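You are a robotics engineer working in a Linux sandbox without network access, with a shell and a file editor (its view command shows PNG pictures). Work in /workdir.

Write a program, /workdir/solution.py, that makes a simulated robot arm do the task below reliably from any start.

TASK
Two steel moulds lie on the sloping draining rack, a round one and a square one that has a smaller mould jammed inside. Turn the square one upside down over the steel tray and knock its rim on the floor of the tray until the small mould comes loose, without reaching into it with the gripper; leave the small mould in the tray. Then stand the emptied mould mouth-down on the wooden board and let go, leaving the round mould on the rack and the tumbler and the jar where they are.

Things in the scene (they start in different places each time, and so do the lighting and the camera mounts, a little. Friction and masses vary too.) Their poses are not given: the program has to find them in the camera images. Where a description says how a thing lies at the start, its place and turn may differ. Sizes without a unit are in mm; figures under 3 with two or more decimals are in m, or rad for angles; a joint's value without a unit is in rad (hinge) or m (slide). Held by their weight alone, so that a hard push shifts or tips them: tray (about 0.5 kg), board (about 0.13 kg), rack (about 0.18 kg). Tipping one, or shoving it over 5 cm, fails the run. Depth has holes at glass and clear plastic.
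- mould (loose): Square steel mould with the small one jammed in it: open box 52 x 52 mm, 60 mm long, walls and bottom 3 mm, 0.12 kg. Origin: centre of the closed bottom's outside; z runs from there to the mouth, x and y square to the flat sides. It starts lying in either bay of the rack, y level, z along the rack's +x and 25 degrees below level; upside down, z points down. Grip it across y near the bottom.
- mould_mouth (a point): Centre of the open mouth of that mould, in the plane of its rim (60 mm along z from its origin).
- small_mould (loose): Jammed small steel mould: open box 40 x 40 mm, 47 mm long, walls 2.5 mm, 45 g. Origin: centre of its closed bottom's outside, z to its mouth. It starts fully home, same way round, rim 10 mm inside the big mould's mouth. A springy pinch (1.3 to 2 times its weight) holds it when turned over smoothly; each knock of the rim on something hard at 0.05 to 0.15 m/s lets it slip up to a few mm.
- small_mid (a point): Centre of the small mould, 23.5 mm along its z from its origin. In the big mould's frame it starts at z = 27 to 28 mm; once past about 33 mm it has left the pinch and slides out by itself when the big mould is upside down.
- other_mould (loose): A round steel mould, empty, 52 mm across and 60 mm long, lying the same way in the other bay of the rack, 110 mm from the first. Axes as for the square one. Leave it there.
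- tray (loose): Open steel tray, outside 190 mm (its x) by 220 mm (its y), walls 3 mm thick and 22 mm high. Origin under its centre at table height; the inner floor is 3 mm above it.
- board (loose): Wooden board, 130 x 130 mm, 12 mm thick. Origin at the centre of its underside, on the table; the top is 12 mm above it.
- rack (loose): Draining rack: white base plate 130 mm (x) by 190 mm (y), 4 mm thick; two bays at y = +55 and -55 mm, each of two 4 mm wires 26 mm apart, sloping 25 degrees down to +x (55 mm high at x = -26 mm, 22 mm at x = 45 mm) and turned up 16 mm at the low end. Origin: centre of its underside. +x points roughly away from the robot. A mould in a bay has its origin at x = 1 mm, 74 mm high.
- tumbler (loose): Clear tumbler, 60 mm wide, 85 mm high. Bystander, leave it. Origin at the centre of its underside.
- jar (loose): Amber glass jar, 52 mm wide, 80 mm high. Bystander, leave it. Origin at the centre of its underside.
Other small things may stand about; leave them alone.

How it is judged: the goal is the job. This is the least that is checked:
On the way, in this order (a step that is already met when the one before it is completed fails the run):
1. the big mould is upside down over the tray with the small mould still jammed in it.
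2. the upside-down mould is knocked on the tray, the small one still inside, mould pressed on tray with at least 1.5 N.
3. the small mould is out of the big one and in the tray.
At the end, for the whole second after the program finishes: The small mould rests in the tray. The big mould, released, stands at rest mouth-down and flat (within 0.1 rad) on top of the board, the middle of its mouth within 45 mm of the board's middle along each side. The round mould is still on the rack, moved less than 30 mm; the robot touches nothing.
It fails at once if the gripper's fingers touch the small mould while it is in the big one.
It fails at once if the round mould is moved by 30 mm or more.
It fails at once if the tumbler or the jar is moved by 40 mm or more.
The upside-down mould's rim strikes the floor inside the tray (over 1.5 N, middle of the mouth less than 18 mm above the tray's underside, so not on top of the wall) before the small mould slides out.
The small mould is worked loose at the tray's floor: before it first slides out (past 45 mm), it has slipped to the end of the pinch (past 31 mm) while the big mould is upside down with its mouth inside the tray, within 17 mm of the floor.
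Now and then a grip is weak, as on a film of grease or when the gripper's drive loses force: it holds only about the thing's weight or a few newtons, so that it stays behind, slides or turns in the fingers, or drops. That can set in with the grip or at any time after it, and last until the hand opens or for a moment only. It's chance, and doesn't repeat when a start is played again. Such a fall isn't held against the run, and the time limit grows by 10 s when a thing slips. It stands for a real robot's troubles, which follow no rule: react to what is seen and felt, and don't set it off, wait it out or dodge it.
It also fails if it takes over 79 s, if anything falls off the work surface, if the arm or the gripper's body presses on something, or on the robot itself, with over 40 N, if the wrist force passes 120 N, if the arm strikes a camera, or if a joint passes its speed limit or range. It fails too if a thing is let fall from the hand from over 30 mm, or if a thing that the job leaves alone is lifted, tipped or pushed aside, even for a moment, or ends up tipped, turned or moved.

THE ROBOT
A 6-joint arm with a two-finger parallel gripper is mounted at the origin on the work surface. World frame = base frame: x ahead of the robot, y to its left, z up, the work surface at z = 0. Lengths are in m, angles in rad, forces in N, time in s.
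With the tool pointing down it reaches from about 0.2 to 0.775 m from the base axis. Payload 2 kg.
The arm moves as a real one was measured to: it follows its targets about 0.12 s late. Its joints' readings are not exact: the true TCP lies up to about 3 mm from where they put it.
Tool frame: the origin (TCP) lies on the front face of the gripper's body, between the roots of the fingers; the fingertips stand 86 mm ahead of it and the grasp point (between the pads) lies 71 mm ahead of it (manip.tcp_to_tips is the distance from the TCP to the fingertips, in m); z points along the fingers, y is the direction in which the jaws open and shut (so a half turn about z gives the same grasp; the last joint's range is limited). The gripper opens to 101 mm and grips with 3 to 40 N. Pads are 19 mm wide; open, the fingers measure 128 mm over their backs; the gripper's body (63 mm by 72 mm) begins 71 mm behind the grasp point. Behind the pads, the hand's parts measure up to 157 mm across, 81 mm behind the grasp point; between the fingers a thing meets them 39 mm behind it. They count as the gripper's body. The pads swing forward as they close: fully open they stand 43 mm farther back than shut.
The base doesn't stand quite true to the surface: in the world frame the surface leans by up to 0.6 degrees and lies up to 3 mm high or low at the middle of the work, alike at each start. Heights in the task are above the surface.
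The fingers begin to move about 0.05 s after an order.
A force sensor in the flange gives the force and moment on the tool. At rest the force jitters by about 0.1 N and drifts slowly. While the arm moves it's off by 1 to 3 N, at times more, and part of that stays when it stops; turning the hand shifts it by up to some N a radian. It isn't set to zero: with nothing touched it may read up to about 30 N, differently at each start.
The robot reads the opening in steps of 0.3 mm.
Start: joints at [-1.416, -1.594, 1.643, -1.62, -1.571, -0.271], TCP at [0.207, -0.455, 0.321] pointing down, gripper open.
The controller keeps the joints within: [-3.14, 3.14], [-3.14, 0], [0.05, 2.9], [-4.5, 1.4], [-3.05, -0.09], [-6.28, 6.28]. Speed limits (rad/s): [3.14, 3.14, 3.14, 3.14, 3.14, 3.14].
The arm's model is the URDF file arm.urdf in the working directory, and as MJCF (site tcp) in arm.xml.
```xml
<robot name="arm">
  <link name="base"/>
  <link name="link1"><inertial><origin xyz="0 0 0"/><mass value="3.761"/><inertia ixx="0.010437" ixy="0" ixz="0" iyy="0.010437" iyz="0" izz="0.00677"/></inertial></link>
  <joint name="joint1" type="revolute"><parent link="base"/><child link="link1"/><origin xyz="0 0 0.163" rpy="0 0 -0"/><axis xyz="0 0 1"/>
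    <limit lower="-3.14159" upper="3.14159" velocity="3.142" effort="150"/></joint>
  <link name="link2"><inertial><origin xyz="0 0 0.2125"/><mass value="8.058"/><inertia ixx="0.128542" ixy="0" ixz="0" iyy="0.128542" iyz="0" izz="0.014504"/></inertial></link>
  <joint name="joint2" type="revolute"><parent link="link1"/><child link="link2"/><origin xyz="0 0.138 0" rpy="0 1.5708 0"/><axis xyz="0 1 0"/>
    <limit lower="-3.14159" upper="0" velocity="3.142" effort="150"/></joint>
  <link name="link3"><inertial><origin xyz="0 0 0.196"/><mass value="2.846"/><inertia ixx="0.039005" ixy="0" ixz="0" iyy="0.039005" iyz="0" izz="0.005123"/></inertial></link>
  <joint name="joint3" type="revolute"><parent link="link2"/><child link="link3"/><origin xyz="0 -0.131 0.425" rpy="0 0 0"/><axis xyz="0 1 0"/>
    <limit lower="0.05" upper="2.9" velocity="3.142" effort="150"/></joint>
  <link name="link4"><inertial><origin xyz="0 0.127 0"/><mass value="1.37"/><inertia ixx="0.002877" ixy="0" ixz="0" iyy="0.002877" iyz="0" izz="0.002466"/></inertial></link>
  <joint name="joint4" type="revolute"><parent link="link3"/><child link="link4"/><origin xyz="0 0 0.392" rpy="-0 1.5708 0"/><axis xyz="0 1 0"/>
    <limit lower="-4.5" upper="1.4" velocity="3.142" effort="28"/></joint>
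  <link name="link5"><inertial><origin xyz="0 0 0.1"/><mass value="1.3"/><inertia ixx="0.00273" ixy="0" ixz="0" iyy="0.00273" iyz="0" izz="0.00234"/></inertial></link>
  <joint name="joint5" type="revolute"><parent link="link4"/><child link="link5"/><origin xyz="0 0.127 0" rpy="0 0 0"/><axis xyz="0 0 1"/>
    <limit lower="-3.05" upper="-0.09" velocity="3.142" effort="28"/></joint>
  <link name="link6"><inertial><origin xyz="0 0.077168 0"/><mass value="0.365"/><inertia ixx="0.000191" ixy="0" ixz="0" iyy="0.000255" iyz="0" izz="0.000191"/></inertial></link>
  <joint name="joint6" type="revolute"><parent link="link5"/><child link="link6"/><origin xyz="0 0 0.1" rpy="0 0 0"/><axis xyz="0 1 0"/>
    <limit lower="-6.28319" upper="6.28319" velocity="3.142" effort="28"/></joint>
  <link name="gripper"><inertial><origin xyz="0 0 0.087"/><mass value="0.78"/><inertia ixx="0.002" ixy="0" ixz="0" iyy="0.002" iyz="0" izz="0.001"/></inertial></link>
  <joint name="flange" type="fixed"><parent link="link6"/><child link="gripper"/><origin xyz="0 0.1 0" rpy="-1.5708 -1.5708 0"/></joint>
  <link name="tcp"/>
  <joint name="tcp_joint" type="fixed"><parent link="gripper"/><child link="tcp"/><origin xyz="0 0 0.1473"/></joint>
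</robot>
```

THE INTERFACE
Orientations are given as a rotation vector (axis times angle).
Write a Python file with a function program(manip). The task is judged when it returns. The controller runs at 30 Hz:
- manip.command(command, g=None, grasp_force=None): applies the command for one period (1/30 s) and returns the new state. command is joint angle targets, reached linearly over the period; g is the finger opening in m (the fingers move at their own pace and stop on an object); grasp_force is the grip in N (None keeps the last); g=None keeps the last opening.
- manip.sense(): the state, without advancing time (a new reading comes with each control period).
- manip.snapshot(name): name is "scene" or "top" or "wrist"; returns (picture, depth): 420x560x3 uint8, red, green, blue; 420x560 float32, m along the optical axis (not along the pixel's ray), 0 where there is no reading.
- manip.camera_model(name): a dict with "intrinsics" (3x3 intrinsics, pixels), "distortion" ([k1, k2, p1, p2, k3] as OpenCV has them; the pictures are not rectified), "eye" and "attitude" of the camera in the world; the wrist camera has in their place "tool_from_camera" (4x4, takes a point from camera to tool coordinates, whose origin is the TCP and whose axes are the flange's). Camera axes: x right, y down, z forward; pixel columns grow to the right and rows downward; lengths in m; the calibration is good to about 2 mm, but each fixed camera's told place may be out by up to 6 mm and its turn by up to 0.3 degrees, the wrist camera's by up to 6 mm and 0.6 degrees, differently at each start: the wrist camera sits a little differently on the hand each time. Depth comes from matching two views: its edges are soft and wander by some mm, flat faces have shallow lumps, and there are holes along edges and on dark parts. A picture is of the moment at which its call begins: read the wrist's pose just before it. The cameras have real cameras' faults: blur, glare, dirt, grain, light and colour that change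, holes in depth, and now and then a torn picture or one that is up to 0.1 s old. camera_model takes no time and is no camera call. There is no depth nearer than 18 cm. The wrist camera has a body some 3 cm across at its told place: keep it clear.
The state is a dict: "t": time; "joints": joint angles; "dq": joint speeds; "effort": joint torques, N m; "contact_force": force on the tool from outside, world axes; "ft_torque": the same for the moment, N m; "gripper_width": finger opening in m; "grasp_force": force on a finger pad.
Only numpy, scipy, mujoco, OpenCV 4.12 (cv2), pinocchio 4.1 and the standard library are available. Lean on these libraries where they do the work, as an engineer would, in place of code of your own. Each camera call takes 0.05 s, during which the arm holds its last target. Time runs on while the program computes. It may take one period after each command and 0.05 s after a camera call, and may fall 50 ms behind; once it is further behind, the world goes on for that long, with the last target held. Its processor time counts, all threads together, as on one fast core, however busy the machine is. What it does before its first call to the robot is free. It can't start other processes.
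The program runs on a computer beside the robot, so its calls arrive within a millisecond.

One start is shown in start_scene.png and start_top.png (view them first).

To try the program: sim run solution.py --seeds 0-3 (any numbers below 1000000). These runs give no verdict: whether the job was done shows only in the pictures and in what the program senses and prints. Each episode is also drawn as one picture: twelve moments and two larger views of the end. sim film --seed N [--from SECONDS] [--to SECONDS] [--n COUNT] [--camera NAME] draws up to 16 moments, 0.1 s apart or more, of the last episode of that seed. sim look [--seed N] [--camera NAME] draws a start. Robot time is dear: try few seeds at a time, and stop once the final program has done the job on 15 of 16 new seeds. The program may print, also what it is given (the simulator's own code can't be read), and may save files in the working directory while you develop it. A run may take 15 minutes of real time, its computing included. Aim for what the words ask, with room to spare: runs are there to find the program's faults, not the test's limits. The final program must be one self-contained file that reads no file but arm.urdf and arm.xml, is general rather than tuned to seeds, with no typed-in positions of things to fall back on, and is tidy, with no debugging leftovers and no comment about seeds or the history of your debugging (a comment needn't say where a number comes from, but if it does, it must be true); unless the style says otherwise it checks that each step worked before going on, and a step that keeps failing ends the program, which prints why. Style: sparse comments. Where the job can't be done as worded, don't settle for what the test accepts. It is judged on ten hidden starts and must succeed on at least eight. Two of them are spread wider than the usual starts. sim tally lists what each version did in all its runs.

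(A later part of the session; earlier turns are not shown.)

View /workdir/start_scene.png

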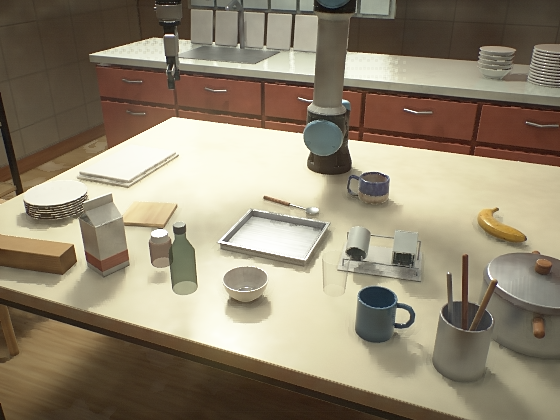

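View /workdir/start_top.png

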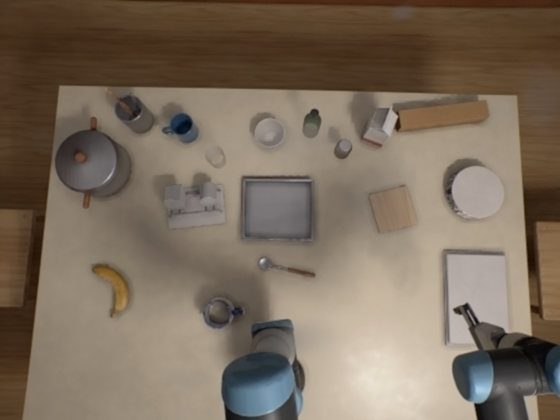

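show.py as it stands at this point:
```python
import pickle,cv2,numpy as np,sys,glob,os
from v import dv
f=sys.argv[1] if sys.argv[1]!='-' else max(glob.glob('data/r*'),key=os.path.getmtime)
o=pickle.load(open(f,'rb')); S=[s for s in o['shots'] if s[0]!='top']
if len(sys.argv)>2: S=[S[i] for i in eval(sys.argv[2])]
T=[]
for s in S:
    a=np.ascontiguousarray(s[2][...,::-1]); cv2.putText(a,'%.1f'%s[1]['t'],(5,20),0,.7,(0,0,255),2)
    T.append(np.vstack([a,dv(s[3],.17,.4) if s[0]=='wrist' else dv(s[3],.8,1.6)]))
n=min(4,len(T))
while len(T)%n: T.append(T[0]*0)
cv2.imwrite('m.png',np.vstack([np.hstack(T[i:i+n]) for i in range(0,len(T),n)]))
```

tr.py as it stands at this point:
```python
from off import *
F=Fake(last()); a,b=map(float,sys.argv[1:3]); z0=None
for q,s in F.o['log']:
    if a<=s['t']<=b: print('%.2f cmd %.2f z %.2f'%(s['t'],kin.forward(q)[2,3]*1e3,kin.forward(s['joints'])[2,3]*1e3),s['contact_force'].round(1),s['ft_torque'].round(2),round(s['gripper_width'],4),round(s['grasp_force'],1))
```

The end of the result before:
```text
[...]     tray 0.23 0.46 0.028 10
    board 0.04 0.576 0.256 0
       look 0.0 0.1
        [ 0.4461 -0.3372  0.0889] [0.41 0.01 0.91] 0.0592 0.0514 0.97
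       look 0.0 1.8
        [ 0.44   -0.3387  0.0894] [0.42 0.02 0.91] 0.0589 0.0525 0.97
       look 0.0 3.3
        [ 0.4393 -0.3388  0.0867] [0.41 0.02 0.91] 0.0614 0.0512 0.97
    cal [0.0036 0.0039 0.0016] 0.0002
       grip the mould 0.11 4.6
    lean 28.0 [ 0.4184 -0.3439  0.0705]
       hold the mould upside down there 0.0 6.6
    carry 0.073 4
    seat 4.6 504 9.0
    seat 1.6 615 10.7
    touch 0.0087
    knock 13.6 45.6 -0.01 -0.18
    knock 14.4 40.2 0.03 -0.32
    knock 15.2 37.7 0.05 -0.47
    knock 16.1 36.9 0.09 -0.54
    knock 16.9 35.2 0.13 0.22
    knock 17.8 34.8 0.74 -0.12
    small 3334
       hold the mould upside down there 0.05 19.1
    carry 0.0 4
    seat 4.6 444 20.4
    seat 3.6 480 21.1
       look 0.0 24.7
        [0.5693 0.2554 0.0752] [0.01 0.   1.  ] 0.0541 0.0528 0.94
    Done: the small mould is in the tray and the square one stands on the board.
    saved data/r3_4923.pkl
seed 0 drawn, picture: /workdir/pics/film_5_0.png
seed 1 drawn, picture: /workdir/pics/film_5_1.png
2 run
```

View /workdir/pics/film_5_1.png

```bash
cd /workdir; sed -i 's/F=Fake(last());/F=Fake(glob.glob(f"data\/r{sys.argv[3]}_*")[0]);/' tr.py; python tr.py 13.1 13.7 4; echo;python tr.py 20.6 21.2 4; echo; python tr.py 26.2 26.8 4; echo;  python tr.py 16.9 17.4 3; python show.py data/r3_*  "[3,4,5,6,7,8]"
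```

View /workdir/m.png

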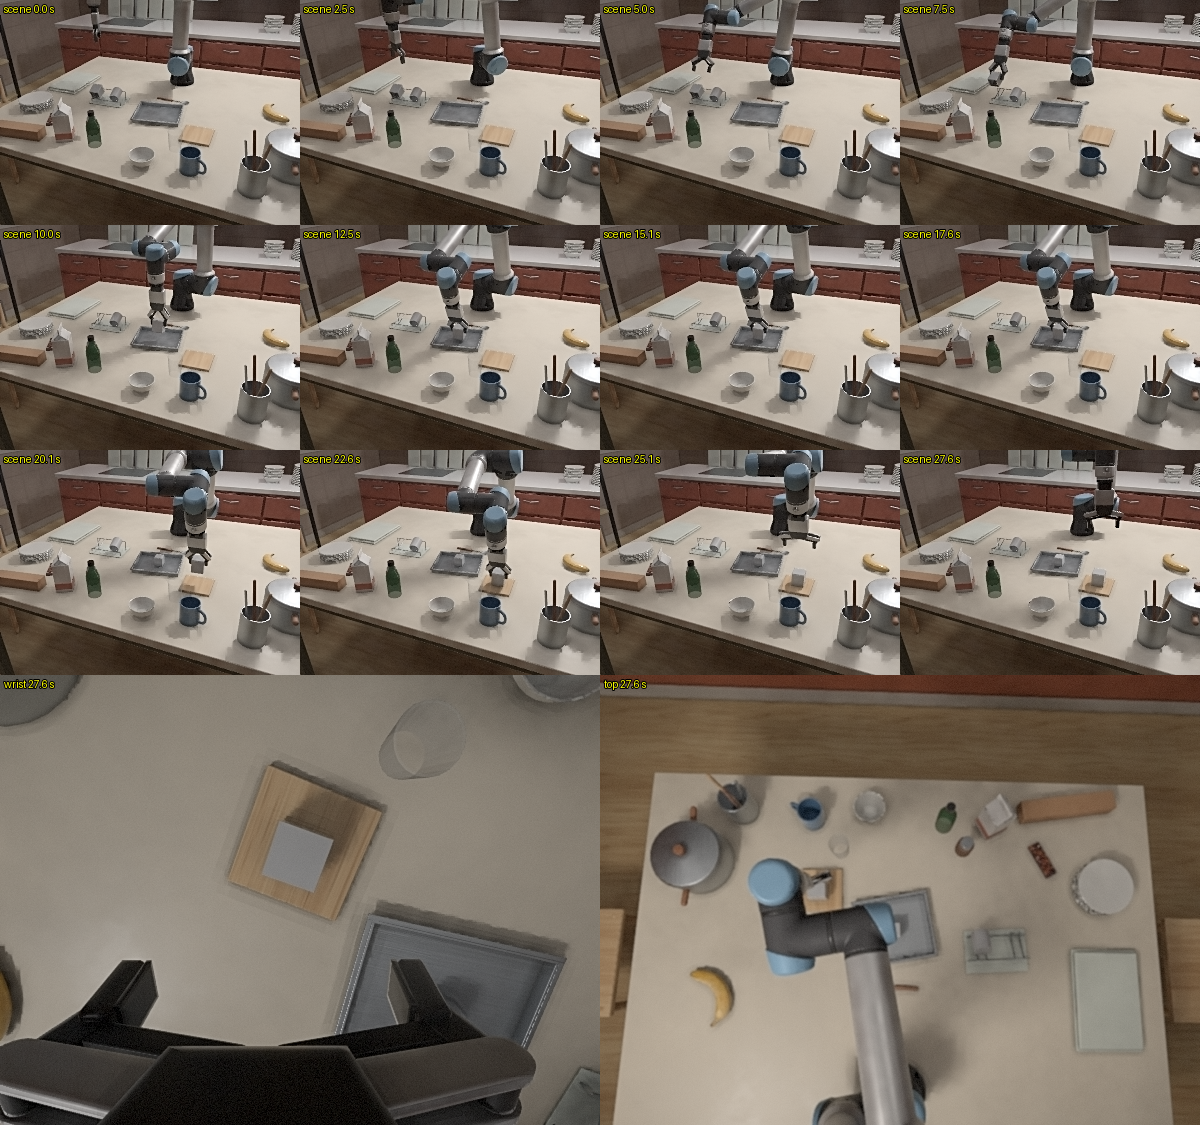

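```text
13.12 cmd 64.40 z 64.29 [-2.   3.5 -9. ] [ 0.04 -1.09 -0.03] 0.0514 40.2
13.15 cmd 64.40 z 64.29 [-1.9  3.5 -9. ] [ 0.05 -1.09 -0.03] 0.0514 40.2
13.18 cmd 64.40 z 64.30 [-2.1  3.6 -9.1] [ 0.05 -1.09 -0.03] 0.0514 40.2
13.22 cmd 61.40 z 64.29 [-2.2  3.5 -8.7] [ 0.04 -1.05 -0.03] 0.0514 40.2
13.25 cmd 58.40 z 63.93 [-2.3  3.5 -8.1] [ 0.04 -1.   -0.02] 0.0514 40.2
13.28 cmd 55.40 z 62.83 [-2.4  3.  -8.3] [ 0.03 -1.02 -0.02] 0.0514 40.2
13.32 cmd 52.40 z 60.96 [-2.4  3.1 -8.1] [ 0.04 -1.02 -0.02] 0.0514 40.2
13.35 cmd 49.40 z 58.65 [-2.2  3.5 -8. ] [ 0.04 -1.04 -0.02] 0.0514 40.2
13.38 cmd 46.40 z 56.04 [-2.3  3.6 -8.8] [ 0.05 -1.06 -0.03] 0.0514 40.2
13.42 cmd 52.39 z 53.28 [ 0.6  4.5 -0.9] [ 0.06 -0.54  0.01] 0.0514 41.4
13.45 cmd 58.39 z 52.50 [-3.9  3.1 28.2] [0.   4.52 0.08] 0.0514 43.6
13.48 cmd 64.39 z 53.21 [ -2.3   4.5 -10.8] [ 0.17 -1.38 -0.08] 0.0514 40.4
13.52 cmd 64.39 z 55.02 [ -3.3   4.5 -10.6] [ 0.09 -1.13 -0.05] 0.0514 40.4
13.55 cmd 64.39 z 57.91 [-2.7  4.  -8.6] [ 0.05 -1.01 -0.03] 0.0514 40.4
13.58 cmd 64.39 z 60.42 [-2.1  3.2 -8. ] [ 0.02 -1.03 -0.02] 0.0514 40.4
13.62 cmd 64.39 z 62.11 [-2.4  3.4 -8.6] [ 0.02 -1.03 -0.02] 0.0514 40.4
13.65 cmd 64.39 z 63.09 [-2.5  3.1 -9. ] [ 0.02 -1.05 -0.02] 0.0514 40.4
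13.68 cmd 64.39 z 63.66 [-2.2  3.3 -8.9] [ 0.03 -1.06 -0.02] 0.0514 40.4

20.62 cmd 64.39 z 64.29 [-2.1  3.3 -9.3] [ 0.04 -1.09 -0.02] 0.0514 40.9
20.65 cmd 64.39 z 64.31 [-2.1  3.3 -9.1] [ 0.03 -1.09 -0.02] 0.0514 40.9
20.68 cmd 64.39 z 64.29 [-2.   3.1 -9. ] [ 0.04 -1.09 -0.02] 0.0514 40.9
20.72 cmd 61.40 z 64.29 [-2.2  3.2 -8.9] [ 0.04 -1.06 -0.02] 0.0514 40.9
20.75 cmd 58.40 z 63.93 [-2.3  3.2 -8.1] [ 0.04 -1.   -0.02] 0.0514 40.9
20.78 cmd 55.40 z 62.83 [-2.7  3.2 -8. ] [ 0.04 -1.02 -0.02] 0.0514 40.9
20.82 cmd 52.40 z 60.97 [-2.7  3.2 -8.2] [ 0.04 -1.02 -0.02] 0.0514 40.9
20.85 cmd 49.40 z 58.66 [-2.3  3.1 -7.9] [ 0.04 -1.06 -0.02] 0.0514 40.9
20.88 cmd 46.40 z 56.04 [-2.5  3.3 -8.6] [ 0.05 -1.05 -0.02] 0.0514 40.9
20.92 cmd 52.39 z 53.28 [ -2.7   3.4 -10. ] [ 0.04 -1.18 -0.02] 0.0514 40.9
20.95 cmd 58.39 z 51.96 [-4.4  5.3 13.3] [ 0.72  2.3  -0.29] 0.0514 42.7
20.98 cmd 64.39 z 52.72 [ -2.4   3.  -10.9] [ 0.   -1.28  0.  ] 0.0514 40.8
21.02 cmd 64.39 z 54.76 [ -3.    3.8 -10.6] [ 0.05 -1.13 -0.03] 0.0514 40.8
21.05 cmd 64.39 z 57.80 [-3.   3.3 -8.4] [ 0.04 -1.   -0.02] 0.0514 40.8
21.08 cmd 64.39 z 60.38 [-2.   3.  -7.8] [ 0.04 -1.01 -0.02] 0.0514 40.8
21.12 cmd 64.39 z 62.08 [-2.2  3.7 -8.4] [ 0.04 -1.02 -0.02] 0.0514 40.9
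21.15 cmd 64.39 z 63.09 [-2.1  3.7 -8.5] [ 0.05 -1.04 -0.02] 0.0514 40.9
21.18 cmd 64.39 z 63.65 [-2.6  3.7 -8.6] [ 0.05 -1.04 -0.02] 0.0514 40.9

26.20 cmd 63.19 z 63.09 [-2.6  3.3 -8.9] [ 0.04 -1.08 -0.02] 0.0514 40.9
26.23 cmd 63.19 z 63.09 [-2.3  3.3 -8.8] [ 0.04 -1.08 -0.02] 0.0514 40.9
26.27 cmd 63.19 z 63.09 [-2.4  3.3 -8.8] [ 0.05 -1.08 -0.03] 0.0514 40.9
26.30 cmd 63.19 z 63.09 [-2.3  3.5 -9. ] [ 0.04 -1.08 -0.02] 0.0514 40.9
26.33 cmd 60.19 z 63.07 [-2.3  3.4 -8.6] [ 0.05 -1.04 -0.03] 0.0514 40.9
26.37 cmd 57.19 z 62.73 [-2.4  3.  -7.8] [ 0.03 -0.99 -0.03] 0.0514 40.9
26.40 cmd 54.19 z 61.63 [-2.3  3.  -7.7] [ 0.04 -1.   -0.02] 0.0514 40.9
26.43 cmd 51.19 z 59.75 [-2.4  2.8 -8.1] [ 0.04 -1.03 -0.02] 0.0514 40.9
26.47 cmd 48.19 z 57.45 [-1.9  3.2 -8.2] [ 0.04 -1.06 -0.02] 0.0514 40.9
26.50 cmd 45.19 z 54.83 [-2.7  3.7 -8. ] [ 0.06 -1.04 -0.02] 0.0514 40.9
26.53 cmd 51.18 z 52.07 [ 6.8  4.4 22.8] [0.06 1.68 0.02] 0.0514 44.9
26.57 cmd 57.18 z 51.62 [-3.5  5.4 36.1] [ 0.58  5.73 -0.33] 0.0514 45.0
26.60 cmd 63.18 z 52.29 [ -1.7   3.5 -10.2] [ 0.06 -1.36 -0.03] 0.0514 41.1
26.63 cmd 63.18 z 53.97 [ -3.1   4.  -10.5] [ 0.05 -1.08 -0.03] 0.0514 41.1
26.67 cmd 63.18 z 56.81 [-2.4  4.1 -7.9] [ 0.06 -0.95 -0.03] 0.0514 41.1
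26.70 cmd 63.18 z 59.28 [-2.5  3.9 -7.8] [ 0.04 -0.96 -0.02] 0.0514 41.1
26.73 cmd 63.18 z 60.93 [-2.3  3.1 -8. ] [ 0.02 -0.98 -0.02] 0.0514 41.1
26.77 cmd 63.18 z 61.91 [-2.2  3.1 -8.4] [ 0.04 -0.99 -0.02] 0.0514 41.1
26.80 cmd 63.18 z 62.46 [-2.3  3.1 -8.4] [ 0.03 -1.   -0.02] 0.0514 41.1

16.92 cmd 64.69 z 64.63 [ 3.1 -1.1 -5.6] [ 0.06 -1.02  0.01] 0.0511 52.1
16.95 cmd 61.69 z 64.61 [ 2.7 -1.3 -5.4] [ 0.06 -0.98  0.01] 0.0511 52.1
16.98 cmd 58.69 z 64.26 [ 2.7 -1.4 -4.3] [ 0.06 -0.9  -0.  ] 0.0511 52.1
17.02 cmd 55.69 z 63.14 [ 3.1 -1.3 -4.6] [ 0.06 -0.91 -0.  ] 0.0511 52.1
17.05 cmd 52.69 z 61.28 [ 3.3 -1.1 -4.7] [ 0.07 -0.94 -0.  ] 0.0511 52.1
17.08 cmd 49.69 z 58.96 [ 3.1 -1.5 -5.4] [ 0.06 -0.95 -0.01] 0.0511 52.1
17.12 cmd 46.69 z 56.36 [ 3.2 -1.1 -5.4] [ 0.06 -0.96  0.  ] 0.0511 52.1
17.15 cmd 52.69 z 53.61 [ 3.8 -0.6 -6. ] [ 0.07 -1.09  0.01] 0.0511 52.2
17.18 cmd 58.69 z 52.15 [ 0.5  0.2 28.9] [ 0.12  4.11 -0.22] 0.0511 55.2
17.22 cmd 64.69 z 53.00 [ 3.5 -1.2 -7.2] [ 0.05 -1.16  0.02] 0.0511 52.3
17.25 cmd 64.69 z 55.13 [ 2.8 -1.2 -7.5] [ 0.09 -1.07 -0.  ] 0.0511 52.3
17.28 cmd 64.69 z 58.17 [ 3.5 -1.6 -5.1] [ 0.07 -0.91 -0.  ] 0.0511 52.3
17.32 cmd 64.69 z 60.73 [ 3.7 -1.5 -5.3] [ 0.05 -0.9   0.  ] 0.0511 52.3
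17.35 cmd 64.69 z 62.40 [ 3.5 -1.4 -5.9] [ 0.07 -0.92  0.  ] 0.0511 52.3
17.38 cmd 64.69 z 63.39 [ 3.3 -1.1 -6. ] [ 0.07 -0.93  0.  ] 0.0511 52.3
```

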